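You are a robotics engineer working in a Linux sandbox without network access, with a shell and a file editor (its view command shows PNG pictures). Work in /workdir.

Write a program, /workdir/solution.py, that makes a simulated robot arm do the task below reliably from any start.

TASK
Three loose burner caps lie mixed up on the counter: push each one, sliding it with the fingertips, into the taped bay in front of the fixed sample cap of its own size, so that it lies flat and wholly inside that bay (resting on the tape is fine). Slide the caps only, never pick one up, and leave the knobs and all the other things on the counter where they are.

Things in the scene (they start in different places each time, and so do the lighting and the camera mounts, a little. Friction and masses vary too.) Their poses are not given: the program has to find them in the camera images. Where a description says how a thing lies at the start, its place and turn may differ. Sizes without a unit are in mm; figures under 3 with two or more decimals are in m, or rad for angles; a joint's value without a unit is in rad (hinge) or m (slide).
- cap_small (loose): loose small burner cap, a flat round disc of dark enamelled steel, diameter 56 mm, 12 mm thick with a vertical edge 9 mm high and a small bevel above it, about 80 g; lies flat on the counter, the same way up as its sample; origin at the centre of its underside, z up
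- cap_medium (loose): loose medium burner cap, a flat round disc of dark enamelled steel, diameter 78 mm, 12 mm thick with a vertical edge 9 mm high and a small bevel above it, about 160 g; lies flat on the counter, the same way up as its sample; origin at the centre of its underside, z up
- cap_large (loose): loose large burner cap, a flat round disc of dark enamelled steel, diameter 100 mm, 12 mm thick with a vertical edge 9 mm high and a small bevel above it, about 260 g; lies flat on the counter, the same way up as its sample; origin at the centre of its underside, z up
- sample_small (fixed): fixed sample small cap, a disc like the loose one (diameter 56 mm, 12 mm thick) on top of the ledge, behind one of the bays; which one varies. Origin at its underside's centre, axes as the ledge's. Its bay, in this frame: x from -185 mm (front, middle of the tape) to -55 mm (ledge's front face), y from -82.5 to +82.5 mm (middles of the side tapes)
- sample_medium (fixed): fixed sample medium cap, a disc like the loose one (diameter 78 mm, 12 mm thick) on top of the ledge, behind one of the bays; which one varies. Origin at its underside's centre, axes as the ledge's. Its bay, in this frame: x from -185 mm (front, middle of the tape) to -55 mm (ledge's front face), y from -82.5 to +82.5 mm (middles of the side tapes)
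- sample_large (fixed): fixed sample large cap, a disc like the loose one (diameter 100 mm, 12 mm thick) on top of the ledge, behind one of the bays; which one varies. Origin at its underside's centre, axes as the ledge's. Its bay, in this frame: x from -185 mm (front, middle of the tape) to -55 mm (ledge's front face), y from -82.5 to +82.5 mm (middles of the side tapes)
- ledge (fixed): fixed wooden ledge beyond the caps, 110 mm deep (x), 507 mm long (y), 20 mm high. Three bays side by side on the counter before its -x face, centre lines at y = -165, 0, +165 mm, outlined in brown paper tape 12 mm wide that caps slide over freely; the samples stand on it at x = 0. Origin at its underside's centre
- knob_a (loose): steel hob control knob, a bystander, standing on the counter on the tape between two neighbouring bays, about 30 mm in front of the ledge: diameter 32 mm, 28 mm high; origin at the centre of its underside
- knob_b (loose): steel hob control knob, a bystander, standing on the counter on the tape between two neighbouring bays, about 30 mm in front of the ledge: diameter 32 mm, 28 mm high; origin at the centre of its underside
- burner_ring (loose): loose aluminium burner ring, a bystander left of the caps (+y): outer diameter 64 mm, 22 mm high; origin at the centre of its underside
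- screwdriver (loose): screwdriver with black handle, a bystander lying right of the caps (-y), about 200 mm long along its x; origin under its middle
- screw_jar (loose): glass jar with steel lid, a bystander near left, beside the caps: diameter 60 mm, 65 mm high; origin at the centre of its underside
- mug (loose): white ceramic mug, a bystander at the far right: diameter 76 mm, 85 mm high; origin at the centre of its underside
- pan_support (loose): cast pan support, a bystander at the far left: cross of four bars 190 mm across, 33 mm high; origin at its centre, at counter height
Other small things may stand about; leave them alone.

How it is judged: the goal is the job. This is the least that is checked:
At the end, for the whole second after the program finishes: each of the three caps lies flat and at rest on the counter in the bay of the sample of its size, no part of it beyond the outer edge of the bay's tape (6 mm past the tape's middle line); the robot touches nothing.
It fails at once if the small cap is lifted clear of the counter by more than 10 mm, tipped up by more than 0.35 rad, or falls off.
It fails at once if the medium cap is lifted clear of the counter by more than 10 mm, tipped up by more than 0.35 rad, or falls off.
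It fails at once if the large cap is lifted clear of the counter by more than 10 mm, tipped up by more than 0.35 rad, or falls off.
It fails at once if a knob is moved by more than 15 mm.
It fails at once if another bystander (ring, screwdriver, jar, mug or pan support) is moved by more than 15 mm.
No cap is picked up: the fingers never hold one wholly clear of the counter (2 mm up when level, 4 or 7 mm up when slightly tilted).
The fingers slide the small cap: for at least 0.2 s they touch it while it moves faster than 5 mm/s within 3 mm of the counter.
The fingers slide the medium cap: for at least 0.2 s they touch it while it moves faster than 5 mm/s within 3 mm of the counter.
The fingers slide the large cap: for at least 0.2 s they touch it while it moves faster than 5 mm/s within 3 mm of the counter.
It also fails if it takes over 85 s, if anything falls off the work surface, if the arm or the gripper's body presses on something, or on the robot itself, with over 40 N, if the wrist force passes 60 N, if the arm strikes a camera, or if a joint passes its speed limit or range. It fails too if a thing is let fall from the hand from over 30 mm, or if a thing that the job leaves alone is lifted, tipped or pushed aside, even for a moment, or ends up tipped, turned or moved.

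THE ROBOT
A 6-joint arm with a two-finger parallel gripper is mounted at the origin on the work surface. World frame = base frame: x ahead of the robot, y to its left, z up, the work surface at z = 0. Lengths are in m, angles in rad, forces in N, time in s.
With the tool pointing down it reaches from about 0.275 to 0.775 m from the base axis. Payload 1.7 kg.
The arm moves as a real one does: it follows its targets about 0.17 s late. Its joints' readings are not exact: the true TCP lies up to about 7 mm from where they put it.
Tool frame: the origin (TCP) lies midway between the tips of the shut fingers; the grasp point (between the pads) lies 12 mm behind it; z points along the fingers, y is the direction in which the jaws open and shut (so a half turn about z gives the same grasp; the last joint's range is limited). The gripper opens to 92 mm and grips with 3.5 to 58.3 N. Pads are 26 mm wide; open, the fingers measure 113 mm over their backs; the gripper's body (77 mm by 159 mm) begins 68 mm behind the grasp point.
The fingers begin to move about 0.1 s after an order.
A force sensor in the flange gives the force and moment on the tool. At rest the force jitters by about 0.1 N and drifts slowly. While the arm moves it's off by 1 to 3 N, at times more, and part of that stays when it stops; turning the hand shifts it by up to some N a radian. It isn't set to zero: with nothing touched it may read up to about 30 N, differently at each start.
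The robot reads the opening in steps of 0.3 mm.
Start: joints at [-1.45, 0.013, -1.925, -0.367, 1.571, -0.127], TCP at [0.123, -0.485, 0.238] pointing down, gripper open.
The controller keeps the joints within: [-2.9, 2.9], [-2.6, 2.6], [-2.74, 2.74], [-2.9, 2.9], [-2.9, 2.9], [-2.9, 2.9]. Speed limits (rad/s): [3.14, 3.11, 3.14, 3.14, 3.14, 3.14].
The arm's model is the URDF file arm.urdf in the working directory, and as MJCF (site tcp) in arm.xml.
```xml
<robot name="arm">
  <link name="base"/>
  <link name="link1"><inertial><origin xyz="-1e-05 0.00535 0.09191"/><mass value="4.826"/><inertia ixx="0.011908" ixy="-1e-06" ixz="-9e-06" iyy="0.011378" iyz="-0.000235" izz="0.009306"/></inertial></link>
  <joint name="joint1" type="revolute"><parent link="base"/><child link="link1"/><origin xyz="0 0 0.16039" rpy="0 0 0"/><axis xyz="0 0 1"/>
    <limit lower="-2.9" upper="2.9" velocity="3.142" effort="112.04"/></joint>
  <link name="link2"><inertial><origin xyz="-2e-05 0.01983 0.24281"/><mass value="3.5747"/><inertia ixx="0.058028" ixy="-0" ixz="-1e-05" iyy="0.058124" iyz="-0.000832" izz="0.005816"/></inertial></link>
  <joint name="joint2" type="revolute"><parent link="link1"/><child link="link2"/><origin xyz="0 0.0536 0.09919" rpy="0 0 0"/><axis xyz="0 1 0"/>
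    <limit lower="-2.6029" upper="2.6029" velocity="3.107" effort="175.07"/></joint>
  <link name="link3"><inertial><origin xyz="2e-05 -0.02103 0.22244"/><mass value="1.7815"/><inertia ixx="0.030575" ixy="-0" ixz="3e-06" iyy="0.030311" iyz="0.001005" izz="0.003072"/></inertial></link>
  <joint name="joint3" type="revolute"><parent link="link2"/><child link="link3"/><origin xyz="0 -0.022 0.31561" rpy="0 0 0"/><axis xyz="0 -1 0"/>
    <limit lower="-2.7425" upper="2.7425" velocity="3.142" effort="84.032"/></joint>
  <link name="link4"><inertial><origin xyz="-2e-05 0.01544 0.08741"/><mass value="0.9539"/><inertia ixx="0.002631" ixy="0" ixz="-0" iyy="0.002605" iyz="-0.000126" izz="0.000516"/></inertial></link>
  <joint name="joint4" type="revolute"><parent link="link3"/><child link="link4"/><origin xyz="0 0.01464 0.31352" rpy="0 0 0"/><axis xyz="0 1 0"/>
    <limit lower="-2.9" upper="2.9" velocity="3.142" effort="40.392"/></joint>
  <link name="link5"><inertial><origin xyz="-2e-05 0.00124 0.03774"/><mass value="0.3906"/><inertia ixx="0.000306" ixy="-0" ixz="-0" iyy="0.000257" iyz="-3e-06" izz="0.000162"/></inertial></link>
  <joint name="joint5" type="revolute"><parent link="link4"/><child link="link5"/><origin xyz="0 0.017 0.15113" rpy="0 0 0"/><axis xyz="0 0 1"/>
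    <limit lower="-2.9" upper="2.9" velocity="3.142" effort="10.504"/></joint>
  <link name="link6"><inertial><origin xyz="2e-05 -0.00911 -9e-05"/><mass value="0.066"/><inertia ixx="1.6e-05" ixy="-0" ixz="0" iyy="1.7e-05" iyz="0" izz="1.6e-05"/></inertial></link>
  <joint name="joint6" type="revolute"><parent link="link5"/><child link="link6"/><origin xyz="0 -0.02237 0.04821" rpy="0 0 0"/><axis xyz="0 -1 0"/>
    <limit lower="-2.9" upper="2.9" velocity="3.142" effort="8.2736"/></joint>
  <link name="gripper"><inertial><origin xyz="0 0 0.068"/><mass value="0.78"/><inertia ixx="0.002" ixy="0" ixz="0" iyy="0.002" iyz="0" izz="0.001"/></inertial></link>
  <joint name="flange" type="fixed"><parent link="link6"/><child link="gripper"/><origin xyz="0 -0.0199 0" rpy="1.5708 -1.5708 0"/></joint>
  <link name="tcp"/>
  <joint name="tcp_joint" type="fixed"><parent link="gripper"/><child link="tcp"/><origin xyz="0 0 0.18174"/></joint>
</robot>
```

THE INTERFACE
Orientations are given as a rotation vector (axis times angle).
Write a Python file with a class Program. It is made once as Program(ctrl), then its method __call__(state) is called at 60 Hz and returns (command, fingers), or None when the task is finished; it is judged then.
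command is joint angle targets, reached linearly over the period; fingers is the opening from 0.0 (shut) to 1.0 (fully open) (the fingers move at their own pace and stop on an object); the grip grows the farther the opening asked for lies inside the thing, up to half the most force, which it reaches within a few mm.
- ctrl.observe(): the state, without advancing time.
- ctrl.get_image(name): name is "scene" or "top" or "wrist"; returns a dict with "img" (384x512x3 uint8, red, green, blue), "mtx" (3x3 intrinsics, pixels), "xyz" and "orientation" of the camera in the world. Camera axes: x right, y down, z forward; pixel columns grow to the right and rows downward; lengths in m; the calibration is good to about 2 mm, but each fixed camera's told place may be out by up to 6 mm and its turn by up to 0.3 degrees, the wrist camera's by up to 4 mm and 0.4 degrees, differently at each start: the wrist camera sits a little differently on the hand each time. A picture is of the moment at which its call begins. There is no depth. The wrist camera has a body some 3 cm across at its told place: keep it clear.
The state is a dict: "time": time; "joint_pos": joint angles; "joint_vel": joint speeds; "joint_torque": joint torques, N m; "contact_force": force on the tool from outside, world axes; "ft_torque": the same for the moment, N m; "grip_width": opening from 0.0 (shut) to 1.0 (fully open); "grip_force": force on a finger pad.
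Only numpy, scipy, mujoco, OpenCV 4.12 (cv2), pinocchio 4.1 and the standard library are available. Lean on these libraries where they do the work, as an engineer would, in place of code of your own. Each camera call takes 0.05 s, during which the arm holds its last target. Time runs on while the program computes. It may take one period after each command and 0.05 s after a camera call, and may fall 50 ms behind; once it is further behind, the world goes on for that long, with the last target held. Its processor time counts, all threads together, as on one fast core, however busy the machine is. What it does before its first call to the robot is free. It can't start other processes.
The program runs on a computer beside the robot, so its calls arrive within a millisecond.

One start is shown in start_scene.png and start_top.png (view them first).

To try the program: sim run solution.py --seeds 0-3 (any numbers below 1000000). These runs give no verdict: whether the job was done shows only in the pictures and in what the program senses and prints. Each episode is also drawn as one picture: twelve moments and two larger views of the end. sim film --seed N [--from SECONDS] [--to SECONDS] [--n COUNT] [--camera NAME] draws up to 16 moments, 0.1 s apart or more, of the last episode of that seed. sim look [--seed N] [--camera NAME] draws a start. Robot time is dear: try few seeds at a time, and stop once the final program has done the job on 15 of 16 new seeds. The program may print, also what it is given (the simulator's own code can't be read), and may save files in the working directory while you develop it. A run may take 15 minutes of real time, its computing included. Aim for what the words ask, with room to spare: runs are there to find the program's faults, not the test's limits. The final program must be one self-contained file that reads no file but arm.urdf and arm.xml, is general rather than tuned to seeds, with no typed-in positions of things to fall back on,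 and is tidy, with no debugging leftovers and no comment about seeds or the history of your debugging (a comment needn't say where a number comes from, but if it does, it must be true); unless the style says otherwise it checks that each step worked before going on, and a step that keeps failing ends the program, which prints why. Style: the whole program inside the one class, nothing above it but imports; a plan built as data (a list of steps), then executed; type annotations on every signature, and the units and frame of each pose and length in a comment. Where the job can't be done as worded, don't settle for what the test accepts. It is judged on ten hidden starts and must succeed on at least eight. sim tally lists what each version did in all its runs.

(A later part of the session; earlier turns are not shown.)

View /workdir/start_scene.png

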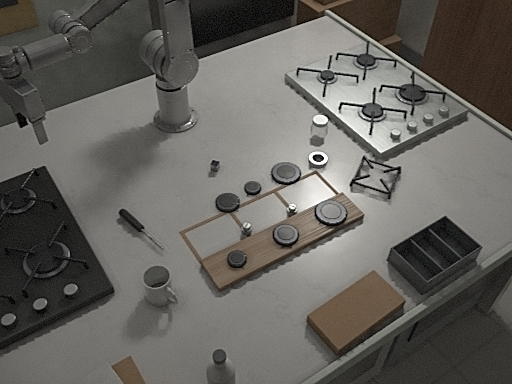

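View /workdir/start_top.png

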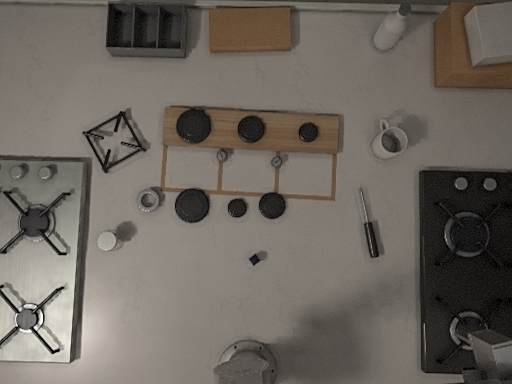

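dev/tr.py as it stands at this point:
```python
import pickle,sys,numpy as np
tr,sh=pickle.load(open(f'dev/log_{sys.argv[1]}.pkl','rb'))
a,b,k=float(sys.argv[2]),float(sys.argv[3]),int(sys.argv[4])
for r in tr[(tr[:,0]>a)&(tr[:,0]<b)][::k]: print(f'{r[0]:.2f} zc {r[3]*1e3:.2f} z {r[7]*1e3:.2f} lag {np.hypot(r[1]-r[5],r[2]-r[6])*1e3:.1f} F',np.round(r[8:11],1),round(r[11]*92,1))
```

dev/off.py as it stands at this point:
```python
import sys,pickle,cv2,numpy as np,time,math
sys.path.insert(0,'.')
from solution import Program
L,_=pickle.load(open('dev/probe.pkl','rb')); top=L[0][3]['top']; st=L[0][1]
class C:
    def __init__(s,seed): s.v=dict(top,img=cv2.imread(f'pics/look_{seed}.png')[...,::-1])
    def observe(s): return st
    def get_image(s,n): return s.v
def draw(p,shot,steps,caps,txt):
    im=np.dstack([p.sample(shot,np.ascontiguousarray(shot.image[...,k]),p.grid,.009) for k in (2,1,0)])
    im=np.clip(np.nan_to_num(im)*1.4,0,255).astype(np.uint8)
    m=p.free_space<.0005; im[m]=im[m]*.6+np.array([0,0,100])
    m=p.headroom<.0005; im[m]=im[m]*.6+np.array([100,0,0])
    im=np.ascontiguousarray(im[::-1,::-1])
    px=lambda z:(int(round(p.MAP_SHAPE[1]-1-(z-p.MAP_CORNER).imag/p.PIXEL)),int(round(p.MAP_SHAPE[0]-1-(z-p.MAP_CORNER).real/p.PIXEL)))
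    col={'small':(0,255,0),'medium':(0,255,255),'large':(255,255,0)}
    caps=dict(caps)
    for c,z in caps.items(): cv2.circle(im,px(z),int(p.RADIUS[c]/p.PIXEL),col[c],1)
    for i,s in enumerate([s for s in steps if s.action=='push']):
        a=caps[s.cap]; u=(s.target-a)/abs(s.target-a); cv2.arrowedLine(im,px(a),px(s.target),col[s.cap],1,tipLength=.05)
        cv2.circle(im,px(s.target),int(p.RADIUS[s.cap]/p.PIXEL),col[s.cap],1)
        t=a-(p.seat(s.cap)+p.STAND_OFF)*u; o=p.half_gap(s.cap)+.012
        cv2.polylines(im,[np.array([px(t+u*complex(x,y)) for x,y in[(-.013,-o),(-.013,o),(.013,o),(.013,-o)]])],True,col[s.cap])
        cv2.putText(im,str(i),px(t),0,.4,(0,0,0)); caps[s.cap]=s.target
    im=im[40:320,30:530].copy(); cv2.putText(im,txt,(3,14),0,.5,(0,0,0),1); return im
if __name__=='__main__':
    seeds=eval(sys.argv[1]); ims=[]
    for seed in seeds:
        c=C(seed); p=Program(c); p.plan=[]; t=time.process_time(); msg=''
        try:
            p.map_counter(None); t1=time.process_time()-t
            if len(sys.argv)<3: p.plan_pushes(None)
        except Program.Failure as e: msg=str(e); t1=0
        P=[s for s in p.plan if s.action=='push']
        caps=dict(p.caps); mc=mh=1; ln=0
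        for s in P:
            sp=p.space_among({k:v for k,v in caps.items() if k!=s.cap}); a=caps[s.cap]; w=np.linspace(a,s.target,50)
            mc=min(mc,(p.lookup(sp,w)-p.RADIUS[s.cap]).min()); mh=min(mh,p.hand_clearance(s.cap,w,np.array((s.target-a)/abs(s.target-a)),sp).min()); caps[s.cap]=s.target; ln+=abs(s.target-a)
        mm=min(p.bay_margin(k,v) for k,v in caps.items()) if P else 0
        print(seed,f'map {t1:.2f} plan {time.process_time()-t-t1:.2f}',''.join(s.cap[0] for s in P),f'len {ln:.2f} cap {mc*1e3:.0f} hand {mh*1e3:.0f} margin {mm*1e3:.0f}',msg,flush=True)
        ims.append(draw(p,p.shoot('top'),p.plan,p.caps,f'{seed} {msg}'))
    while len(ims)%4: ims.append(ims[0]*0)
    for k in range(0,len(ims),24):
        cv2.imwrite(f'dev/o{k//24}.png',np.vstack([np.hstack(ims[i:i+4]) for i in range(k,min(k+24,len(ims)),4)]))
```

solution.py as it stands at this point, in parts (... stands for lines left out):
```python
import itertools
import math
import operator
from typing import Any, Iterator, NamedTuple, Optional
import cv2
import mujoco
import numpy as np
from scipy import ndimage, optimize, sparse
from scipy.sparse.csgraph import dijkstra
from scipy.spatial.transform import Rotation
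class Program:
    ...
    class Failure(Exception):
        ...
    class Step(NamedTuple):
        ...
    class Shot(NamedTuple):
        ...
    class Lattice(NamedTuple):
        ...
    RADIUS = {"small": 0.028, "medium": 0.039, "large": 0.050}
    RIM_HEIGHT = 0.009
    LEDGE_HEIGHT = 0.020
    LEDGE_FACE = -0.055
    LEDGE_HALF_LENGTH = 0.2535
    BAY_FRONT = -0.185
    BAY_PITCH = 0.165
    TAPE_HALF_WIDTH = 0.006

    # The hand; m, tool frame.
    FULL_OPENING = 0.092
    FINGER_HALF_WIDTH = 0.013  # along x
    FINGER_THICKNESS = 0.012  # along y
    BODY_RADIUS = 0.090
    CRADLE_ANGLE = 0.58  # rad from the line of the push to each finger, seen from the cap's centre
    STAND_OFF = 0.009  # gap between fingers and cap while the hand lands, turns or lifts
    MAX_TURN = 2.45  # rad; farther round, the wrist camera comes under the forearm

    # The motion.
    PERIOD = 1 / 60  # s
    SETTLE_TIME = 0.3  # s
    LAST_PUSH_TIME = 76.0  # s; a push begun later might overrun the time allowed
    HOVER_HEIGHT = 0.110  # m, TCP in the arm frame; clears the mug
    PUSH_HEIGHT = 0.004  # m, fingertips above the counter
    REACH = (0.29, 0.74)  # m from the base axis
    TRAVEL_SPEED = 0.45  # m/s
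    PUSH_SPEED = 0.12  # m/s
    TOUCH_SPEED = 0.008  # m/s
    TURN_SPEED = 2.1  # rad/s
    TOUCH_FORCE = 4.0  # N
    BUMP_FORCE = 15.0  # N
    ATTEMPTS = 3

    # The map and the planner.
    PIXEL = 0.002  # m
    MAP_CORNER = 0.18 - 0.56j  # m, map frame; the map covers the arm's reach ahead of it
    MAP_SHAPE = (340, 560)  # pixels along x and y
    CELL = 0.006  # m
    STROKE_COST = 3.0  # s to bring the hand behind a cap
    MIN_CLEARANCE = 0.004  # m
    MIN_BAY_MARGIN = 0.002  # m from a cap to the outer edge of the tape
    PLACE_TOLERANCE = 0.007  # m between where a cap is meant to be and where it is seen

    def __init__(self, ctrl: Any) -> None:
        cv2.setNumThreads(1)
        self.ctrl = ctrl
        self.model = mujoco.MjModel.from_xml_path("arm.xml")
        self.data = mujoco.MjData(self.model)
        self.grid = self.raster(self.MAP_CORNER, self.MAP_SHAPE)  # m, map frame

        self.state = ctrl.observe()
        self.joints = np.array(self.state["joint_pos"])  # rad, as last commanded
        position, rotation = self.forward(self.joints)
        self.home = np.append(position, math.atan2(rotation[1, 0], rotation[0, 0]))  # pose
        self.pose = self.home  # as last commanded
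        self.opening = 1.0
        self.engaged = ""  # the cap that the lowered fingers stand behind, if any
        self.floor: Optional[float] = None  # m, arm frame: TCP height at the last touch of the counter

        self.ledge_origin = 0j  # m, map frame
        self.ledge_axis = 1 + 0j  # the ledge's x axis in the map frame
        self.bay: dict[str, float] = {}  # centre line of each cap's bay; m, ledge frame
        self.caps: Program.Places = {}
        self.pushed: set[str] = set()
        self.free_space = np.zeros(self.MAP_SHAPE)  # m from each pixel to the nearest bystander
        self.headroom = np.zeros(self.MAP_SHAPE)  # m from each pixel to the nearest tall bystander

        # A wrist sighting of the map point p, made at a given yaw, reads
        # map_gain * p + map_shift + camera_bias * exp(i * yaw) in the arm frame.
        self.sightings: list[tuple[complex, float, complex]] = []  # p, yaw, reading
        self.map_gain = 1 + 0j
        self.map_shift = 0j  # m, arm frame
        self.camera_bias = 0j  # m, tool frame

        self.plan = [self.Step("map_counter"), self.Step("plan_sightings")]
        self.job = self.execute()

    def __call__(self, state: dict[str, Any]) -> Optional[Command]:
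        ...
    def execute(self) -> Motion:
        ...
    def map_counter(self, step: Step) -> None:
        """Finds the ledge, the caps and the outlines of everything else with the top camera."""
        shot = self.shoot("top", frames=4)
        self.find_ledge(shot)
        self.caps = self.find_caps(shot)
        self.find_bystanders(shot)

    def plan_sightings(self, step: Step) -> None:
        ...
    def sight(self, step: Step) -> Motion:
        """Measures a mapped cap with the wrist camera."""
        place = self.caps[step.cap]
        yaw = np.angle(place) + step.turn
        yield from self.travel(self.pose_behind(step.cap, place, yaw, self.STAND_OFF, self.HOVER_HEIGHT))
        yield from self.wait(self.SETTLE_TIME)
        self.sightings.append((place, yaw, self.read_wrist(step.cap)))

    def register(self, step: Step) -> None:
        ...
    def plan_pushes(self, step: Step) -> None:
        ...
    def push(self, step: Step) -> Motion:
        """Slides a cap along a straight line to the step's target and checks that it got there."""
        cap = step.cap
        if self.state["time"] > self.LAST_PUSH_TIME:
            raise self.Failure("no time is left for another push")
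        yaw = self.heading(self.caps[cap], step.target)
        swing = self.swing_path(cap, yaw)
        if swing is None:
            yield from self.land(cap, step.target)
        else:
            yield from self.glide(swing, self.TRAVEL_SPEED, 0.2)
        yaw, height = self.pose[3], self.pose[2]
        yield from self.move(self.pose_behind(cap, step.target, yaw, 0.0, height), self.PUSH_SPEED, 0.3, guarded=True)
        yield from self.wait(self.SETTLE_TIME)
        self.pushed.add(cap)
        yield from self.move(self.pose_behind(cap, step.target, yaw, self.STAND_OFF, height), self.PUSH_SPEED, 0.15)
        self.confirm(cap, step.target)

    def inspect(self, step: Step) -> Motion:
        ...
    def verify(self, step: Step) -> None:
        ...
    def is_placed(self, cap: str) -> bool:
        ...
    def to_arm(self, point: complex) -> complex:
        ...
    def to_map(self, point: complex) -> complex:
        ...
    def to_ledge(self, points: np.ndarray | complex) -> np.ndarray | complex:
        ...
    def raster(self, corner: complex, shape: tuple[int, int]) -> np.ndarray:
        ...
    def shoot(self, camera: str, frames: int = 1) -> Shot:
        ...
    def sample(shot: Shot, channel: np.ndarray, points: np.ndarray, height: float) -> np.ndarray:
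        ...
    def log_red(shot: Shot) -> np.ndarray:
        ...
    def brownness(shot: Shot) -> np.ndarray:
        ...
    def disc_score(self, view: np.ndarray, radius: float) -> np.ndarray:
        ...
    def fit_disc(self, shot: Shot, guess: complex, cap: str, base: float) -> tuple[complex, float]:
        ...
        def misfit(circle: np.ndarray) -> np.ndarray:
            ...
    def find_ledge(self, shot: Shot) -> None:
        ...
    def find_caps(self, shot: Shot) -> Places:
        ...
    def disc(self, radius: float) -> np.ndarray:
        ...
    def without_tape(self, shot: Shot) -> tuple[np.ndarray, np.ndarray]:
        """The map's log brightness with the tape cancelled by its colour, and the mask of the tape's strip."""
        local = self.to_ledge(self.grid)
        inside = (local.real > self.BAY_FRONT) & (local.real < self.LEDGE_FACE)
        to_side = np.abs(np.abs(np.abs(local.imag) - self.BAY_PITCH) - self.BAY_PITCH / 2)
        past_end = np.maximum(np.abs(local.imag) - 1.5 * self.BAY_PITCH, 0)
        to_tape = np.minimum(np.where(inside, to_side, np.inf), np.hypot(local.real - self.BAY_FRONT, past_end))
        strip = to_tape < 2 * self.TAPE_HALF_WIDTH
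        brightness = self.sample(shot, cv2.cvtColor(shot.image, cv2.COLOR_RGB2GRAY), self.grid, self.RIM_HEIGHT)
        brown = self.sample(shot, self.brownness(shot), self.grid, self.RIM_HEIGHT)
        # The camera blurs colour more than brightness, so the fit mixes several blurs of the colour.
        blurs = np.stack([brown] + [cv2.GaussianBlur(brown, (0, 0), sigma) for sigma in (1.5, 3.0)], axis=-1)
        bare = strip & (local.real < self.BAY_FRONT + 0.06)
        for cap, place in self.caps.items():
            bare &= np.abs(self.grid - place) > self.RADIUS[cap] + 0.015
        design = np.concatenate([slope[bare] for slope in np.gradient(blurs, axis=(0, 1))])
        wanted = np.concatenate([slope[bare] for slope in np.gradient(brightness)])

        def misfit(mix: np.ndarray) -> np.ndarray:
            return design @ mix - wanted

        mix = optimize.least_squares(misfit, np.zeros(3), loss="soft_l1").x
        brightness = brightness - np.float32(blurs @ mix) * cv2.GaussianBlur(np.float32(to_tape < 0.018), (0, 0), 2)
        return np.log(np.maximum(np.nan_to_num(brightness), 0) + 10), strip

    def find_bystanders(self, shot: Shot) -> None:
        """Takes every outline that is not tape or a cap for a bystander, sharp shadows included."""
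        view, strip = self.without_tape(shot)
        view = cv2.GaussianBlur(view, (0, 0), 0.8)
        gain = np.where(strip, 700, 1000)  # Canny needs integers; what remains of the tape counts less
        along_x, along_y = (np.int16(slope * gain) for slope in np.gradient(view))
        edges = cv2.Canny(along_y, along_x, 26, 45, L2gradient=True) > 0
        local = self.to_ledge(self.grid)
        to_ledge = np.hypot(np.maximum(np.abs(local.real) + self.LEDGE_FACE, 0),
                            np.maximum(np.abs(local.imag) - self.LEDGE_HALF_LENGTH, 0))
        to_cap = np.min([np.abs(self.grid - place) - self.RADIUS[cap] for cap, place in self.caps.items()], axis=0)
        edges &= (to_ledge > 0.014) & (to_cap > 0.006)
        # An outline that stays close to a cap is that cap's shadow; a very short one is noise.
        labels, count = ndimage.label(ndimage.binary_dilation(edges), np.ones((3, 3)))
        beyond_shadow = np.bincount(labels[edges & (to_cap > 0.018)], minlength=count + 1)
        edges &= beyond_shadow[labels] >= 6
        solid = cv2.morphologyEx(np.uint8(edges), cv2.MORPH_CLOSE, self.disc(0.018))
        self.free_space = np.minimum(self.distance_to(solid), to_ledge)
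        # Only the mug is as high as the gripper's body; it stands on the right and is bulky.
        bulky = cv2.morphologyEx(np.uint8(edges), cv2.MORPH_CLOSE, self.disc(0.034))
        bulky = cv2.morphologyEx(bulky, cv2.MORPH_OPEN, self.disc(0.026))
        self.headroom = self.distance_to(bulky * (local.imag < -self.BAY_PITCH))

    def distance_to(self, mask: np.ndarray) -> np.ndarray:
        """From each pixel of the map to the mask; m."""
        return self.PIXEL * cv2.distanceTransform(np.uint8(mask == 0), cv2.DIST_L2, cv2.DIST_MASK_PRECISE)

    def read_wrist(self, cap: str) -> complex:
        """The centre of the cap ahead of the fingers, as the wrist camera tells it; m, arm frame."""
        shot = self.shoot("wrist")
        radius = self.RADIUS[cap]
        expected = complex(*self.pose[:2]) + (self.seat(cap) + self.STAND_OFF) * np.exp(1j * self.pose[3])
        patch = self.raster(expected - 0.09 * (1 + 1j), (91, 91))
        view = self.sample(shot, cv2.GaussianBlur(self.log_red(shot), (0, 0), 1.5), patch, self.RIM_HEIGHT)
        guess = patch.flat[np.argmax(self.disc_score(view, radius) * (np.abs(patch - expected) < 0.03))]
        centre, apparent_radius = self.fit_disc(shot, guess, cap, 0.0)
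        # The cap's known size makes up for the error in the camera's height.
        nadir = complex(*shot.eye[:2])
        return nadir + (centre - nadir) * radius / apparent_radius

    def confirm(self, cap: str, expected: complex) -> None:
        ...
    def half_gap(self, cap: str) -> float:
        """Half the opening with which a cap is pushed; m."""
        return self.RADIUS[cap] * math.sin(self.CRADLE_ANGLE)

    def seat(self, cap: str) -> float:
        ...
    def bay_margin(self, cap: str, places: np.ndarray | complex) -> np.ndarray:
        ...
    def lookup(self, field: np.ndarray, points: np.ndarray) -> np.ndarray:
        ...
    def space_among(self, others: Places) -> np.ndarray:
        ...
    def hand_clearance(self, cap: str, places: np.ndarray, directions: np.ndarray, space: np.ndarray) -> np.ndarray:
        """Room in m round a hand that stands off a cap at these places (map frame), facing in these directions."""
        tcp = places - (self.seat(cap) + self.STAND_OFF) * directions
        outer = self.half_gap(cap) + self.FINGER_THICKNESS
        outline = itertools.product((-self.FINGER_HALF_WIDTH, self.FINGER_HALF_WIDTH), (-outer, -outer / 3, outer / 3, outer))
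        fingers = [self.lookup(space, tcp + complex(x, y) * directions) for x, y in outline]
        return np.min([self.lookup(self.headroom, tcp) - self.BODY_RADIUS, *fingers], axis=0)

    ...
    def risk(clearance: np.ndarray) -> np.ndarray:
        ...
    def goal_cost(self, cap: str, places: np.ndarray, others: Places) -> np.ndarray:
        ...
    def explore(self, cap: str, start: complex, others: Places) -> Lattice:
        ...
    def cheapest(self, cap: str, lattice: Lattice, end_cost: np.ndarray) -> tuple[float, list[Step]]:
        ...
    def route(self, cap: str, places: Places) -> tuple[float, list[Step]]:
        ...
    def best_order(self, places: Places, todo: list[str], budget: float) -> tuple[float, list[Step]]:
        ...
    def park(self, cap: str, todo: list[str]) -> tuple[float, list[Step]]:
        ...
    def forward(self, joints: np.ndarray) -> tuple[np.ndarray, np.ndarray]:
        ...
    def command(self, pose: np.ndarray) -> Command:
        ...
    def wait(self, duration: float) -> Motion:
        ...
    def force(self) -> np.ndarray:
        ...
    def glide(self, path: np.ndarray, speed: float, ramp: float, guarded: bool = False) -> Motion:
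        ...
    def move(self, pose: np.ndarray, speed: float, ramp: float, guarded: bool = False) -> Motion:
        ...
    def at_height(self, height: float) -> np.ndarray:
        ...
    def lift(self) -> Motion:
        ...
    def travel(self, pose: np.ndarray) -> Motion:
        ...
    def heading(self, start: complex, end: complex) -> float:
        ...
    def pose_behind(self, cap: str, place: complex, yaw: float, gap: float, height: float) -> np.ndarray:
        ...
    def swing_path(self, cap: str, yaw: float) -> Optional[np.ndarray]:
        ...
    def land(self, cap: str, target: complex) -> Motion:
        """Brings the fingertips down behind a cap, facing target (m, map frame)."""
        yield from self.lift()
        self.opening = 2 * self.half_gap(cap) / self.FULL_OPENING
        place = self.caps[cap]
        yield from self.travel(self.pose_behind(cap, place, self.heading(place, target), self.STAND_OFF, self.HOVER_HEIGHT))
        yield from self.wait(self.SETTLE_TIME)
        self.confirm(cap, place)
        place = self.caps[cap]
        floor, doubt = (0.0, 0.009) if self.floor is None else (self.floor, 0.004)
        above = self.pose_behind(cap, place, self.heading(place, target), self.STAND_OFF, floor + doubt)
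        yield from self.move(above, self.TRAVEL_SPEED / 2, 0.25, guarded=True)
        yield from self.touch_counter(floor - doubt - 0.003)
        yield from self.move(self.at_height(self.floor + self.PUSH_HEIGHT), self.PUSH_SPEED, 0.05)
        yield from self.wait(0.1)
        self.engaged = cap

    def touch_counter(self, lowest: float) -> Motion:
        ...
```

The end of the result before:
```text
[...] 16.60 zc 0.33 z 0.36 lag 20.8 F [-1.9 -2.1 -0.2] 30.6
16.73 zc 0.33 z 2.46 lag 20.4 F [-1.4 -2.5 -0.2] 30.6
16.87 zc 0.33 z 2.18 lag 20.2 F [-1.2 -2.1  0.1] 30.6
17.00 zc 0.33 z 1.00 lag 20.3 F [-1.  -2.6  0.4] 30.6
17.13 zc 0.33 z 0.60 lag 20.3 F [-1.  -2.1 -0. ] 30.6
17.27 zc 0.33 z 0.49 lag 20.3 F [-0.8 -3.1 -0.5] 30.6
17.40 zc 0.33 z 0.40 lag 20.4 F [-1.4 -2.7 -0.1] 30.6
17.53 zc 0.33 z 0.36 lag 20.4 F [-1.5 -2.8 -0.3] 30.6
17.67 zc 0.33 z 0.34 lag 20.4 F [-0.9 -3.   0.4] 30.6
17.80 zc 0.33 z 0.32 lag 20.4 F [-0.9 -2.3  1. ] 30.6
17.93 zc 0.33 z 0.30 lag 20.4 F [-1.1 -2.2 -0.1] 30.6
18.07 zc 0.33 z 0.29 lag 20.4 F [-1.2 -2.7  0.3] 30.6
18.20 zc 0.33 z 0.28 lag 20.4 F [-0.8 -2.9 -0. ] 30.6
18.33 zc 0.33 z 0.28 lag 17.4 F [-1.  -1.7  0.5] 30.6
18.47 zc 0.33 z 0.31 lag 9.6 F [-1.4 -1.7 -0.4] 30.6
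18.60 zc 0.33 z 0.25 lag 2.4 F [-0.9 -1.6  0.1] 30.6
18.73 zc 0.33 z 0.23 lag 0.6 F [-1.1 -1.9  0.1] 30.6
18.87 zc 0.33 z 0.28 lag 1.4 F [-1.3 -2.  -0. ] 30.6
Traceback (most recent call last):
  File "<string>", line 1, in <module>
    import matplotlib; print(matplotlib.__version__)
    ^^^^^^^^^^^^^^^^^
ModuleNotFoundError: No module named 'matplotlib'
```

```bash
cd /workdir; cat > dev/ev.py <<'E'
import pickle,sys,numpy as np
from scipy.ndimage import median_filter
for k in sys.argv[1:]:
    tr,sh=pickle.load(open(f'dev/log_{k}.pkl','rb'))
    F=tr[:,8:11]; d=np.linalg.norm(F-median_filter(F,(61,1)),axis=1); i=0; out=[]
    while i<len(d):
        if d[i]>5: j=i+np.argmax(d[i:i+25]); out.append(f'{tr[j,0]:.1f}s:{d[j]:.0f}N'); i+=25
        i+=1
    low=(tr[:,3]<.015)&(np.abs(tr[:,3]-np.roll(tr[:,3],30))<1e-9)
    e=(tr[low,7]-tr[low,3])*1e3
    print(k,' '.join(out),f'| dz {e.min():.1f}..{e.max():.1f}')
E
python3 dev/ev.py 28e7dc; python3 dev/tr.py 28e7dc 21.7 23.3 2;python3 dev/tr.py 28e7dc 28.2 29.6 2
```

```text
28e7dc 13.0s:20N 22.7s:45N 29.5s:29N | dz -1.8..2.6
21.72 zc 5.45 z 37.38 lag 2.5 F [1.6 0.6 1.8] 42.8
21.75 zc 2.77 z 30.29 lag 2.0 F [0.6 0.6 0.5] 42.8
21.78 zc 1.06 z 23.53 lag 1.2 F [ 1.7  0.9 -0.3] 42.8
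21.82 zc 0.33 z 17.34 lag 0.1 F [1.5 0.3 0.6] 42.8
21.85 zc 0.33 z 11.96 lag 1.1 F [ 2.5  0.5 -0.3] 42.8
21.88 zc 0.33 z 7.60 lag 2.1 F [ 1.5  0.7 -0.6] 42.8
21.92 zc 0.33 z 4.35 lag 2.8 F [ 1.1  0.7 -0.5] 42.8
21.95 zc 0.33 z 2.18 lag 3.1 F [1.  0.2 0. ] 42.8
21.98 zc 0.33 z 0.99 lag 3.0 F [ 1.3  0.6 -0.6] 42.8
22.02 zc 0.33 z 0.58 lag 2.6 F [ 1.3  1.  -0.5] 42.8
22.05 zc 0.33 z 0.71 lag 1.9 F [ 1.6  0.8 -0.2] 42.8
22.08 zc 0.33 z 1.10 lag 1.1 F [ 1.2  0.7 -0.4] 42.8
22.12 zc 0.33 z 1.51 lag 0.4 F [ 1.2 -0.2 -0.1] 42.8
22.15 zc 0.06 z 1.83 lag 0.2 F [1.4 0.  0.2] 42.8
22.18 zc -0.20 z 1.98 lag 0.5 F [1.3 0.2 0.3] 42.8
22.22 zc -0.47 z 1.98 lag 0.6 F [1.  0.3 0.3] 42.8
22.25 zc -0.74 z 1.84 lag 0.7 F [1.2 0.6 0.2] 42.8
22.28 zc -1.00 z 1.58 lag 0.7 F [1.3 1.  0.6] 42.8
22.32 zc -1.27 z 1.23 lag 0.6 F [1.2 0.8 0.5] 42.8
22.35 zc -1.54 z 0.81 lag 0.5 F [0.9 0.6 0.8] 42.8
22.38 zc -1.80 z 0.36 lag 0.4 F [0.8 0.7 0.4] 42.8
22.42 zc -2.07 z -0.08 lag 0.3 F [0.9 0.7 0.6] 42.8
22.45 zc -2.34 z -0.51 lag 0.2 F [0.8 0.6 0.5] 42.8
22.48 zc -2.60 z -0.90 lag 0.1 F [0.7 0.4 0.6] 42.8
22.52 zc -2.87 z -1.26 lag 0.1 F [1.4 0.2 0.4] 42.8
22.55 zc -3.14 z -1.60 lag 0.1 F [1.4 0.2 0.4] 42.8
22.58 zc -3.40 z -1.91 lag 0.0 F [1.3 0.3 0.4] 42.8
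22.62 zc -3.67 z -2.21 lag 0.0 F [1.4 0.3 0.4] 42.8
22.65 zc -1.88 z -2.36 lag 0.1 F [-9.4  1.4 18.5] 42.8
22.68 zc 1.10 z -2.41 lag 0.1 F [-23.3   3.9  33.6] 42.8
22.72 zc 1.69 z -2.40 lag 0.2 F [-21.5   4.7  34.8] 42.8
22.75 zc 1.69 z -2.34 lag 0.2 F [-15.1   3.9  21.4] 42.8
22.78 zc 1.69 z -2.23 lag 0.1 F [2.  1.3 0.9] 42.8
22.82 zc 1.69 z -1.97 lag 0.3 F [1.3 0.7 0.1] 42.8
22.85 zc 1.69 z -1.41 lag 0.8 F [ 1.7  0.7 -0. ] 42.8
22.88 zc 1.69 z -0.72 lag 1.6 F [1.3 0.5 0.2] 42.8
22.92 zc 1.69 z -0.05 lag 2.8 F [1.5 0.9 0.5] 42.8
22.95 zc 1.69 z 0.42 lag 4.5 F [2.  0.7 0.8] 42.8
22.98 zc 1.69 z 0.63 lag 6.6 F [1.9 0.7 0.2] 42.8
23.02 zc 1.69 z 0.67 lag 9.0 F [ 1.8  0.6 -0.2] 42.8
23.05 zc 1.69 z 0.66 lag 11.3 F [1.3 0.9 0.1] 42.8
23.08 zc 1.69 z 0.71 lag 13.6 F [ 0.7  1.2 -0.2] 42.8
23.12 zc 1.69 z 0.97 lag 15.6 F [ 0.7  1.2 -0.4] 42.8
23.15 zc 1.69 z 1.42 lag 17.0 F [ 1.4  1.2 -0.1] 42.8
23.18 zc 1.69 z 2.01 lag 17.8 F [0.6 1.3 1. ] 42.8
23.22 zc 1.69 z 2.63 lag 18.3 F [ 1.2  1.1 -0. ] 42.8
23.25 zc 1.69 z 3.15 lag 18.5 F [1.2 1.1 0. ] 42.8
23.28 zc 1.69 z 3.47 lag 18.6 F [ 1.4  0.7 -0.1] 42.8
28.22 zc 10.65 z 46.88 lag 1.6 F [ 2.9 -0.5 -0.1] 54.9
28.25 zc 6.92 z 39.50 lag 1.5 F [ 3.  -0.8 -0.7] 54.9
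28.28 zc 4.18 z 32.38 lag 1.3 F [ 3.2 -0.5  0.5] 54.9
28.32 zc 2.44 z 25.64 lag 0.9 F [ 3.1 -0.2 -0.4] 54.9
28.35 zc 1.69 z 19.50 lag 0.8 F [ 2.3 -0.4  0.5] 54.9
28.38 zc 1.69 z 14.17 lag 1.1 F [2.4 0.1 0. ] 54.9
28.42 zc 1.69 z 9.78 lag 1.7 F [ 3.2 -0.2  0. ] 54.9
28.45 zc 1.69 z 6.44 lag 2.2 F [ 2.8  0.2 -0.8] 54.9
28.48 zc 1.69 z 4.14 lag 2.5 F [ 2.4 -0.  -0.3] 54.9
28.52 zc 1.69 z 2.82 lag 2.6 F [ 2.9 -0.1  0.1] 54.9
28.55 zc 1.69 z 2.34 lag 2.3 F [ 2.7 -0.4 -0.1] 54.9
28.58 zc 1.69 z 2.41 lag 1.7 F [ 2.8 -0.2 -0.3] 54.9
28.62 zc 1.69 z 2.74 lag 1.2 F [ 2.7 -0.2 -0.1] 54.9
28.65 zc 1.69 z 3.11 lag 0.9 F [ 2.7 -0.6  0.1] 54.9
28.68 zc 1.42 z 3.38 lag 0.8 F [2.5 0.  0.5] 54.9
28.72 zc 1.16 z 3.48 lag 0.9 F [ 2.4 -0.1  0.2] 54.9
28.75 zc 0.89 z 3.43 lag 0.9 F [ 2.8 -0.2  0.2] 54.9
28.78 zc 0.62 z 3.23 lag 0.9 F [ 2.4 -0.1  0.6] 54.9
28.82 zc 0.36 z 2.92 lag 0.9 F [2.4 0.2 0.1] 54.9
28.85 zc 0.09 z 2.53 lag 0.8 F [ 2.6 -0.5  0.2] 54.9
28.88 zc -0.18 z 2.08 lag 0.8 F [ 2.9 -0.4 -0.2] 54.9
28.92 zc -0.44 z 1.63 lag 0.8 F [ 2.6 -0.5 -0.2] 54.9
28.95 zc -0.71 z 1.19 lag 0.8 F [ 2.8 -0.7  0.3] 54.9
28.98 zc -0.98 z 0.79 lag 0.8 F [ 2.6 -0.7  0.3] 54.9
29.02 zc -1.24 z 0.41 lag 0.8 F [ 3.  -0.5  0.5] 54.9
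29.05 zc -1.51 z 0.06 lag 0.8 F [ 2.7 -0.3  0.4] 54.9
29.08 zc -1.78 z -0.26 lag 0.8 F [ 2.7 -0.4  0.4] 54.9
29.12 zc -2.04 z -0.56 lag 0.8 F [ 2.6 -0.3  0.4] 54.9
29.15 zc -2.31 z -0.85 lag 0.8 F [2.4 0.2 0.2] 54.9
29.18 zc -2.58 z -1.13 lag 0.8 F [2.6 0.2 0.1] 54.9
29.22 zc -2.84 z -1.41 lag 0.8 F [ 2.7 -0.2  0.2] 54.9
29.25 zc -3.11 z -1.68 lag 0.8 F [2.2 0.1 0.4] 54.9
29.28 zc -3.38 z -1.96 lag 0.7 F [ 2.2 -0.1  0.5] 54.9
29.32 zc -3.64 z -2.24 lag 0.5 F [ 2.  -0.2  0.7] 54.9
29.35 zc -3.91 z -2.51 lag 0.4 F [ 2.6 -0.4  0.4] 54.9
29.38 zc -4.18 z -2.78 lag 0.3 F [ 2.6 -0.2  0.8] 54.9
29.42 zc -3.72 z -3.00 lag 0.3 F [-2.  -0.9  8.7] 54.9
29.45 zc -0.77 z -3.05 lag 0.3 F [-13.1  -6.1  23.3] 54.9
29.48 zc 1.00 z -3.04 lag 0.3 F [-13.4  -6.6  22.4] 54.9
29.52 zc 1.00 z -3.04 lag 0.3 F [-12.3  -6.4  21.6] 54.9
29.55 zc 1.00 z -3.00 lag 0.3 F [-9.1 -5.1 14.4] 54.9
29.58 zc 1.00 z -2.85 lag 0.3 F [ 3.1 -0.1  0.5] 54.9
```

```bash
cd /workdir; python3 - <<'E'
s=open('solution.py').read()
def rep(a,b):
    global s
    assert s.count(a)==1,a
    s=s.replace(a,b)
rep('''    FINGER_THICKNESS = 0.012  # along y
''','''    FINGER_THICKNESS = 0.009  # along y, without the pad
    PAD_THICKNESS = 0.003
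''')
rep("CRADLE_ANGLE = 0.58","CRADLE_ANGLE = 0.66")
rep("STAND_OFF = 0.009","STAND_OFF = 0.010")
rep("PUSH_HEIGHT = 0.004","PUSH_HEIGHT = 0.005")
rep("PUSH_SPEED = 0.12","PUSH_SPEED = 0.10")
rep("TOUCH_SPEED = 0.008  # m/s","TOUCH_SPEED = 0.003  # m/s; the contact is stiff and the arm answers late")
rep("TOUCH_FORCE = 4.0","TOUCH_FORCE = 3.0")
rep("MAP_SHAPE = (340, 560)","MAP_SHAPE = (360, 560)")
rep('''    TAPE_HALF_WIDTH = 0.006
''','''    TAPE_HALF_WIDTH = 0.006
    MUG_RADIUS = 0.038
    MUG_HEIGHT = 0.085
''')
rep('''"""Half the opening with which a cap is pushed; m."""''','''"""From the TCP to each finger's inner edge while a cap is pushed; m along tool y."""''')
rep("self.opening = 2 * self.half_gap(cap) / self.FULL_OPENING","self.opening = 2 * (self.half_gap(cap) - self.PAD_THICKNESS) / self.FULL_OPENING")
rep('''        self.headroom = np.zeros(self.MAP_SHAPE)  # m from each pixel to the nearest tall bystander
''','''        self.mug = 0j  # m, map frame; the only bystander as high as the gripper's body
''')
rep('''        self.find_bystanders(shot)
''','''        self.find_bystanders(shot)
        self.find_mug(shot)
''')
a=s.index("        self.free_space = np.minimum(self.distance_to"); b=s.index("    def read_wrist")
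s=s[:a]+'''        to_solid = self.PIXEL * cv2.distanceTransform(1 - solid, cv2.DIST_L2, cv2.DIST_MASK_PRECISE)
        self.free_space = np.minimum(to_solid, to_ledge)

    def find_mug(self, shot: Shot) -> None:
        """Finds the mug, right of the bays, by its shaded inside."""
        view = self.sample(shot, self.log_red(shot), self.grid, self.MUG_HEIGHT)
        allowed = self.to_ledge(self.grid).imag < -self.LEDGE_HALF_LENGTH
        for place in self.caps.values():
            allowed &= np.abs(self.grid - place) > 0.06
        score = self.disc_score(view, self.MUG_RADIUS - 0.004) * allowed
        self.mug = self.grid.flat[score.argmax()]
        self.mug_score = score.max(), score[np.abs(self.grid - self.mug) > 0.03].max()

'''+s[b:]
rep('''        return np.min([self.lookup(self.headroom, tcp) - self.BODY_RADIUS, *fingers], axis=0)''','''        return np.min([np.abs(tcp - self.mug) - self.MUG_RADIUS - self.BODY_RADIUS, *fingers], axis=0)''')
rep("BODY_RADIUS = 0.090","BODY_RADIUS = 0.095")
rep("edges &= (to_ledge > 0.014)","edges &= (to_ledge > 0.022)")
rep("/ 0.005)","/ 0.006)")
rep('''        yield from self.wait(self.SETTLE_TIME)
        self.pushed.add(cap)
        yield from self.move(self.pose_behind(cap, step.target, yaw, self.STAND_OFF, height), self.PUSH_SPEED, 0.15)
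''','''        yield from self.wait(self.SETTLE_TIME)
        self.pushed.add(cap)
        yield from self.move(self.pose_behind(cap, step.target, yaw, self.STAND_OFF, height), self.PUSH_SPEED, 0.3)
        yield from self.wait(self.SETTLE_TIME)
''')
rep("self.PUSH_SPEED, 0.3, guarded=True","self.PUSH_SPEED, 0.4, guarded=True")
rep('''            yield from self.glide(swing, self.TRAVEL_SPEED, 0.2)
''','''            yield from self.glide(swing, self.PUSH_SPEED, 0.4, guarded=True)
            yield from self.wait(self.SETTLE_TIME)
''')
rep("(0.0, 0.009) if self.floor is None else (self.floor, 0.004)","(0.0, 0.010) if self.floor is None else (self.floor, 0.004)")
rep("self.TRAVEL_SPEED / 2, 0.25, guarded=True","self.TRAVEL_SPEED / 2, 0.5, guarded=True")
rep("        yield from self.wait(0.1)\n","        yield from self.wait(self.SETTLE_TIME)\n")
open('solution.py','w').write(s)

s=open('dev/off.py').read()
rep("    m=p.headroom<.0005; im[m]=im[m]*.6+np.array([100,0,0])","    m=np.abs(np.abs(p.grid-p.mug)-.038)<.002; im[m]=(255,0,0)")
rep("    def observe","""    def calibrate(s):
        p=Program(s); sh=p.shoot('top'); got=[]; f=p.fit_disc
        def fd(*a): r=f(*a); got.append(r[0]); return r
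        p.fit_disc=fd
        try: p.find_ledge(sh)
        except Program.Failure: pass
        if len(got)==3:
            k=.33/max(abs(a-b) for a in got for b in got); x=s.v['xyz'].copy(); x[2]=(x[2]-.029)*k+.029; s.v['xyz']=x
        return s
    def observe""")
rep("c=C(seed);","c=C(seed).calibrate();")
rep("msg,flush","msg,np.round(getattr(p,'mug_score',0),2),flush")
open('dev/off.py','w').write(s)
E
cat > dev/t2.py <<'E'
import sys; sys.path.insert(0,'dev')
from off import *
ims=[]
for seed in (16,27,18,23,20,44,2,45,'real'):
    c=C(seed if seed!='real' else 3).calibrate(); p=Program(c); sh=p.shoot('top')
    if seed=='real': sh=Program.Shot(*pickle.load(open('dev/log_28e7dc.pkl','rb'))[1][0][3])
    p.find_ledge(sh); p.caps=p.find_caps(sh); v,strip=p.without_tape(sh)
    g=np.hypot(*np.gradient(cv2.GaussianBlur(v,(0,0),.8)))*1000
    print(seed,np.percentile(g[strip],[25,50,70]).round(),np.percentile(g[~strip],[50]).round())
    ims.append(cv2.resize(np.clip((v-np.median(v))*250+150,0,255).astype(np.uint8)[120:300,110:450][::-1,::-1],None,fx=2,fy=2))
cv2.imwrite('m.png',np.vstack([np.hstack(ims[i:i+3]) for i in (0,3,6)]))
E
python3 dev/t2.py
```

View /workdir/m.png

```text
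16 [ 9. 15. 24.] [6.]
27 [11. 21. 41.] [7.]
18 [11. 19. 33.] [7.]
23 [10. 17. 26.] [7.]
20 [ 7. 12. 17.] [8.]
44 [ 8. 14. 24.] [7.]
2 [ 7. 11. 19.] [7.]
45 [ 6. 10. 14.] [7.]
real [ 6. 11. 20.] [4.]
```

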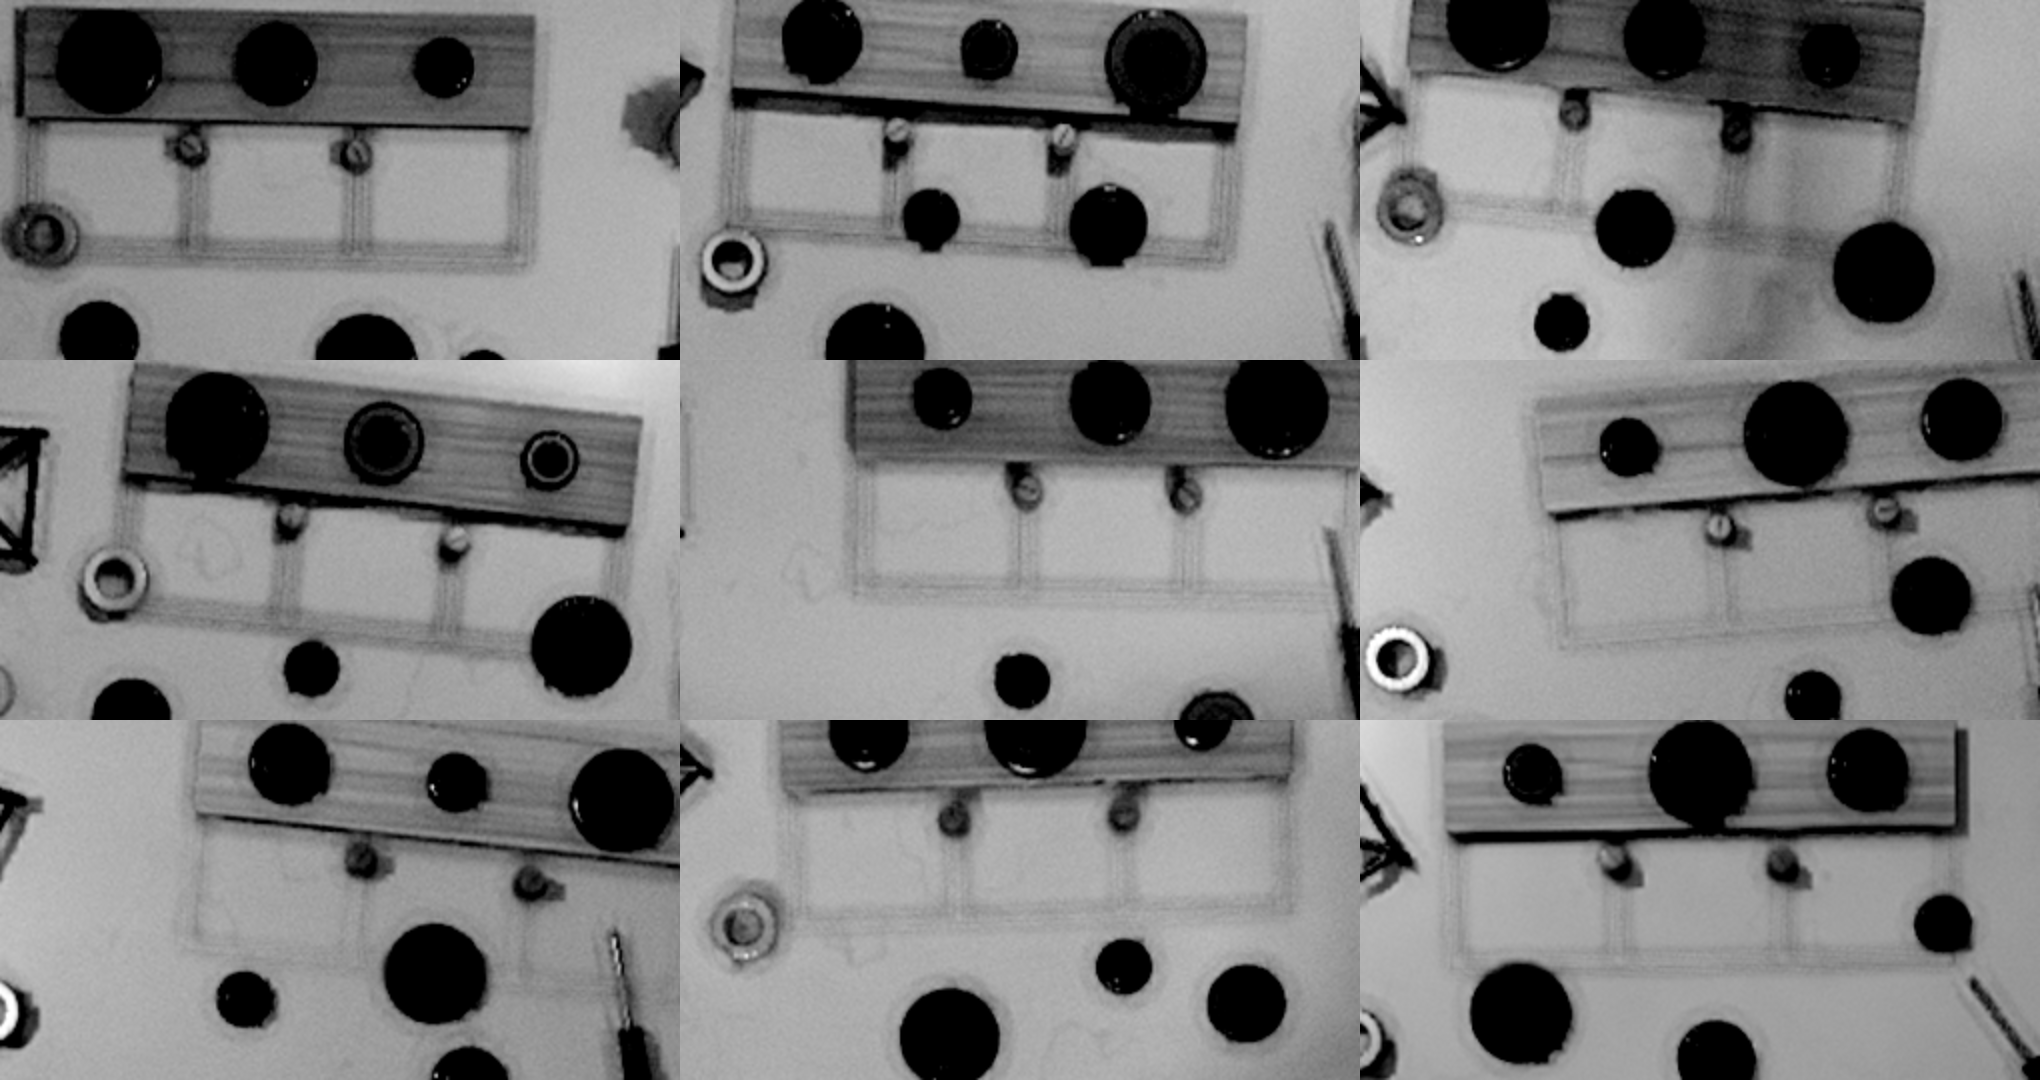

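```bash
cd /workdir; sed -i 's/strip = to_tape < 2 \* self.TAPE_HALF_WIDTH/strip = to_tape < 0.020/; s/np.float32(to_tape < 0.018)/np.float32(to_tape < 0.026)/' solution.py
for s in $(seq 49 96); do sim look --seed $s --camera top >/dev/null; done
export OMP_NUM_THREADS=1
sed -i "s#f'dev/o{k//24}.png'#f'dev/o{seeds[k]}.png'#" dev/off.py
for a in 1 25 49 73; do python3 dev/off.py "range($a,$a+24)" > dev/o$a.txt & done; wait; cat dev/o{1,25,49,73}.txt
```

```text
1 map 1.79 plan 2.40 sml len 0.32 cap 21 hand 21 margin 15  [0.6  0.31]
2 map 0.00 plan 1.41  len 0.00 cap 1000 hand 1000 margin 0 a bystander leaves the large cap no room in its bay [0.48 0.33]
3 map 1.41 plan 7.98 sssmmll len 0.98 cap 14 hand 18 margin 15  [0.65 0.27]
4 map 1.31 plan 2.34 ssmll len 0.72 cap 8 hand 11 margin 18  [0.63 0.27]
5 map 1.27 plan 1.23 llsmmm len 0.99 cap 8 hand 14 margin 19  [0.52 0.29]
6 map 0.74 plan 1.11 llssm len 0.98 cap 18 hand 25 margin 18  [0.52 0.26]
7 map 0.81 plan 1.69 smll len 0.37 cap 10 hand 15 margin 19  [0.72 0.24]
8 map 0.88 plan 1.90 sllmm len 0.74 cap 17 hand 22 margin 14  [0.59 0.29]
9 map 0.85 plan 1.51 smmll len 0.52 cap 18 hand 30 margin 18  [0.59 0.3 ]
10 map 0.98 plan 0.81 smmll len 1.07 cap 22 hand 29 margin 14  [0.59 0.3 ]
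11 map 0.86 plan 5.66 smmmmll len 1.18 cap 6 hand 5 margin 17  [0.61 0.29]
12 map 0.71 plan 5.29 sssllmm len 0.80 cap 8 hand 19 margin 22  [0.71 0.34]
13 map 0.73 plan 5.73 smmsll len 0.96 cap 17 hand 6 margin 18  [0.61 0.29]
14 map 0.81 plan 1.46 llsmm len 0.74 cap 18 hand 29 margin 16  [0.74 0.31]
15 map 0.73 plan 4.42 mssmmll len 1.12 cap 14 hand 36 margin 21  [0.74 0.32]
16 map 0.77 plan 6.35 smmll len 0.73 cap 4 hand 30 margin 11  [0.77 0.38]
17 map 0.75 plan 1.82 sml len 0.42 cap 17 hand 52 margin 16  [0.59 0.28]
18 map 0.72 plan 0.99 ssmll len 0.97 cap 12 hand 31 margin 24  [0.62 0.3 ]
19 map 0.71 plan 1.25 mlllls len 1.36 cap 16 hand 27 margin 20  [0.73 0.32]
20 map 0.70 plan 1.14 smll len 1.01 cap 11 hand 30 margin 19  [0.63 0.31]
21 map 0.00 plan 0.28  len 0.00 cap 1000 hand 1000 margin 0 no outline of the large cap is seen 0
22 map 0.71 plan 0.98 smll len 0.85 cap 15 hand 19 margin 21  [0.69 0.27]
23 map 0.73 plan 4.80 sllsmm len 1.14 cap 11 hand 23 margin 15  [0.75 0.34]
24 map 0.73 plan 0.65 smmll len 1.02 cap 18 hand 26 margin 18  [0.64 0.26]
25 map 1.51 plan 9.02 lsllmm len 0.74 cap 9 hand 12 margin 19  [0.72 0.33]
26 map 1.00 plan 2.32 smmlll len 0.95 cap 16 hand 25 margin 20  [0.62 0.25]
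27 map 1.21 plan 7.01 smmml len 0.76 cap 11 hand 21 margin 6  [0.7  0.31]
28 map 1.18 plan 2.03 mmsl len 0.48 cap 12 hand 34 margin 10  [0.78 0.31]
29 map 1.02 plan 2.43 sllmm len 0.63 cap 17 hand 17 margin 17  [0.67 0.26]
30 map 0.87 plan 1.68 mssll len 0.98 cap 18 hand 24 margin 18  [0.72 0.33]
31 map 1.37 plan 1.71 llllms len 0.99 cap 17 hand 23 margin 16  [0.58 0.27]
32 map 0.91 plan 1.71 ssmll len 1.07 cap 15 hand 28 margin 18  [0.59 0.33]
33 map 0.86 plan 2.00 sllm len 0.52 cap 15 hand 42 margin 21  [0.62 0.28]
34 map 1.28 plan 1.18 mmlls len 0.79 cap 13 hand 16 margin 22  [0.71 0.34]
35 map 0.75 plan 4.52 lmmsll len 1.01 cap 19 hand 35 margin 17  [0.64 0.3 ]
36 map 0.72 plan 1.87 msl len 0.37 cap 15 hand 45 margin 17  [0.65 0.36]
37 map 0.71 plan 1.65 mllls len 0.72 cap 13 hand 35 margin 17  [0.61 0.29]
38 map 0.78 plan 1.31 mmsll len 0.57 cap 11 hand 35 margin 19  [0.73 0.31]
39 map 0.85 plan 1.91 sllmm len 0.73 cap 20 hand 28 margin 16  [0.72 0.44]
40 map 1.08 plan 1.29 smll len 0.37 cap 18 hand 16 margin 18  [0.63 0.26]
41 map 0.91 plan 1.13 smmll len 0.95 cap 18 hand 30 margin 18  [0.66 0.27]
42 map 0.75 plan 1.74 sllmmm len 0.75 cap 19 hand 23 margin 17  [0.66 0.28]
43 map 0.71 plan 1.35 llmms len 0.76 cap 16 hand 32 margin 20  [0.62 0.32]
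44 map 0.89 plan 0.95 smll len 0.76 cap 11 hand 23 margin 18  [0.6  0.32]
45 map 0.71 plan 1.34 slmm len 0.80 cap 22 hand 39 margin 13  [0.62 0.29]
46 map 0.73 plan 1.06 mmsll len 0.96 cap 18 hand 20 margin 17  [0.57 0.28]
47 map 0.71 plan 1.70 smmml len 0.73 cap 18 hand 11 margin 17  [0.65 0.3 ]
48 map 0.71 plan 4.62 mllssmm len 1.13 cap 20 hand 26 margin 16  [0.63 0.25]
49 map 1.51 plan 1.27 slllmm len 0.72 cap 12 hand 29 margin 16  [0.62 0.3 ]
50 map 0.79 plan 0.95 mmsslll len 1.34 cap 19 hand 22 margin 17  [0.73 0.39]
51 map 0.86 plan 5.42 sllmmm len 1.27 cap 6 hand 10 margin 20  [0.54 0.28]
52 map 0.90 plan 0.90 ssllmm len 0.88 cap 13 hand 35 margin 21  [0.62 0.3 ]
53 map 0.97 plan 0.96 mmsll len 0.60 cap 14 hand 22 margin 20  [0.76 0.36]
54 map 0.92 plan 1.12 sllm len 0.62 cap 17 hand 19 margin 17  [0.54 0.28]
55 map 0.88 plan 1.37 smmll len 0.78 cap 17 hand 22 margin 19  [0.55 0.33]
56 map 1.20 plan 1.41 mlss len 0.52 cap 13 hand 30 margin 22  [0.57 0.41]
57 map 1.15 plan 1.94 ssllmm len 1.02 cap 15 hand 17 margin 16  [0.55 0.27]
58 map 0.86 plan 1.44 smll len 0.62 cap 16 hand 26 margin 20  [0.61 0.26]
59 map 0.95 plan 1.61 mssll len 0.81 cap 14 hand 22 margin 19  [0.56 0.3 ]
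60 map 1.26 plan 2.20 mllss len 0.99 cap 17 hand 17 margin 19  [0.68 0.37]
61 map 1.25 plan 1.77 llms len 0.77 cap 20 hand 23 margin 16  [0.7  0.35]
62 map 0.86 plan 5.71 slllmm len 0.75 cap 7 hand 19 margin 17  [0.47 0.28]
63 map 0.74 plan 1.80 sllmmm len 0.95 cap 18 hand 26 margin 18  [0.57 0.3 ]
64 map 0.76 plan 1.65 llsm len 0.42 cap 15 hand 24 margin 19  [0.6  0.27]
65 map 0.72 plan 1.18 mlllss len 1.09 cap 17 hand 21 margin 14  [0.76 0.35]
66 map 0.76 plan 1.85 ssslm len 0.89 cap 14 hand 23 margin 21  [0.63 0.3 ]
67 map 0.85 plan 1.68 llssmm len 1.04 cap 20 hand 26 margin 16  [0.6  0.32]
68 map 0.92 plan 1.19 lssmm len 0.43 cap 14 hand 24 margin 17  [0.71 0.32]
69 map 0.74 plan 1.87 mmsl len 0.43 cap 15 hand 20 margin 17  [0.75 0.37]
70 map 1.01 plan 1.50 sllmm len 0.88 cap 20 hand 25 margin 16  [0.63 0.38]
71 map 0.69 plan 1.21 smmll len 0.58 cap 11 hand 18 margin 16  [0.63 0.27]
72 map 0.96 plan 1.74 sllmm len 0.58 cap 17 hand 25 margin 19  [0.62 0.26]
73 map 1.98 plan 2.74 ssmll len 0.55 cap 19 hand 30 margin 17  [0.8  0.31]
74 map 0.91 plan 1.87 msll len 0.56 cap 15 hand 26 margin 21  [0.65 0.31]
75 map 0.73 plan 1.12 mssll len 0.57 cap 19 hand 27 margin 17  [0.7  0.37]
76 map 1.10 plan 2.80 lmss len 0.52 cap 16 hand 23 margin 16  [0.61 0.33]
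77 map 1.23 plan 2.07 sssmmll len 0.86 cap 18 hand 35 margin 18  [0.55 0.28]
78 map 1.30 plan 1.84 slm len 0.49 cap 15 hand 23 margin 18  [0.56 0.27]
79 map 0.78 plan 1.80 lsmm len 0.69 cap 17 hand 29 margin 16  [0.77 0.29]
80 map 0.82 plan 2.38 sml len 0.34 cap 18 hand 41 margin 18  [0.73 0.29]
81 map 0.85 plan 1.64 llmms len 0.85 cap 16 hand 26 margin 20  [0.66 0.27]
82 map 0.91 plan 1.51 lsm len 0.50 cap 19 hand 21 margin 17  [0.78 0.33]
83 map 0.87 plan 2.01 llsm len 0.73 cap 17 hand 29 margin 19  [0.64 0.31]
84 map 0.93 plan 1.24 mmsll len 0.78 cap 14 hand 40 margin 19  [0.71 0.4 ]
85 map 0.88 plan 1.56 llssmmm len 0.98 cap 18 hand 29 margin 18  [0.71 0.37]
86 map 0.00 plan 0.94  len 0.00 cap 1000 hand 1000 margin 0 a bystander leaves the large cap no room in its bay [0.26 0.25]
87 map 0.74 plan 1.38 lssmm len 0.94 cap 12 hand 40 margin 15  [0.58 0.32]
88 map 0.84 plan 5.45 mmmmssll len 1.39 cap 19 hand 26 margin 17  [0.75 0.32]
89 map 0.73 plan 1.13 smmll len 0.89 cap 11 hand 18 margin 19  [0.61 0.34]
90 map 0.73 plan 2.02 smll len 0.91 cap 17 hand 19 margin 19  [0.54 0.27]
91 map 0.71 plan 1.99 slmm len 0.72 cap 23 hand 24 margin 13  [0.65 0.27]
92 map 1.26 plan 1.58 mslll len 0.90 cap 13 hand 22 margin 14  [0.59 0.3 ]
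93 map 0.78 plan 1.32 slm len 0.61 cap 17 hand 27 margin 15  [0.58 0.28]
94 map 0.79 plan 1.04 mmsll len 0.85 cap 16 hand 25 margin 20  [0.56 0.31]
95 map 0.73 plan 1.78 slmm len 0.70 cap 19 hand 21 margin 16  [0.53 0.35]
96 map 0.75 plan 1.92 sml len 0.61 cap 14 hand 24 margin 22  [0.58 0.28]
```

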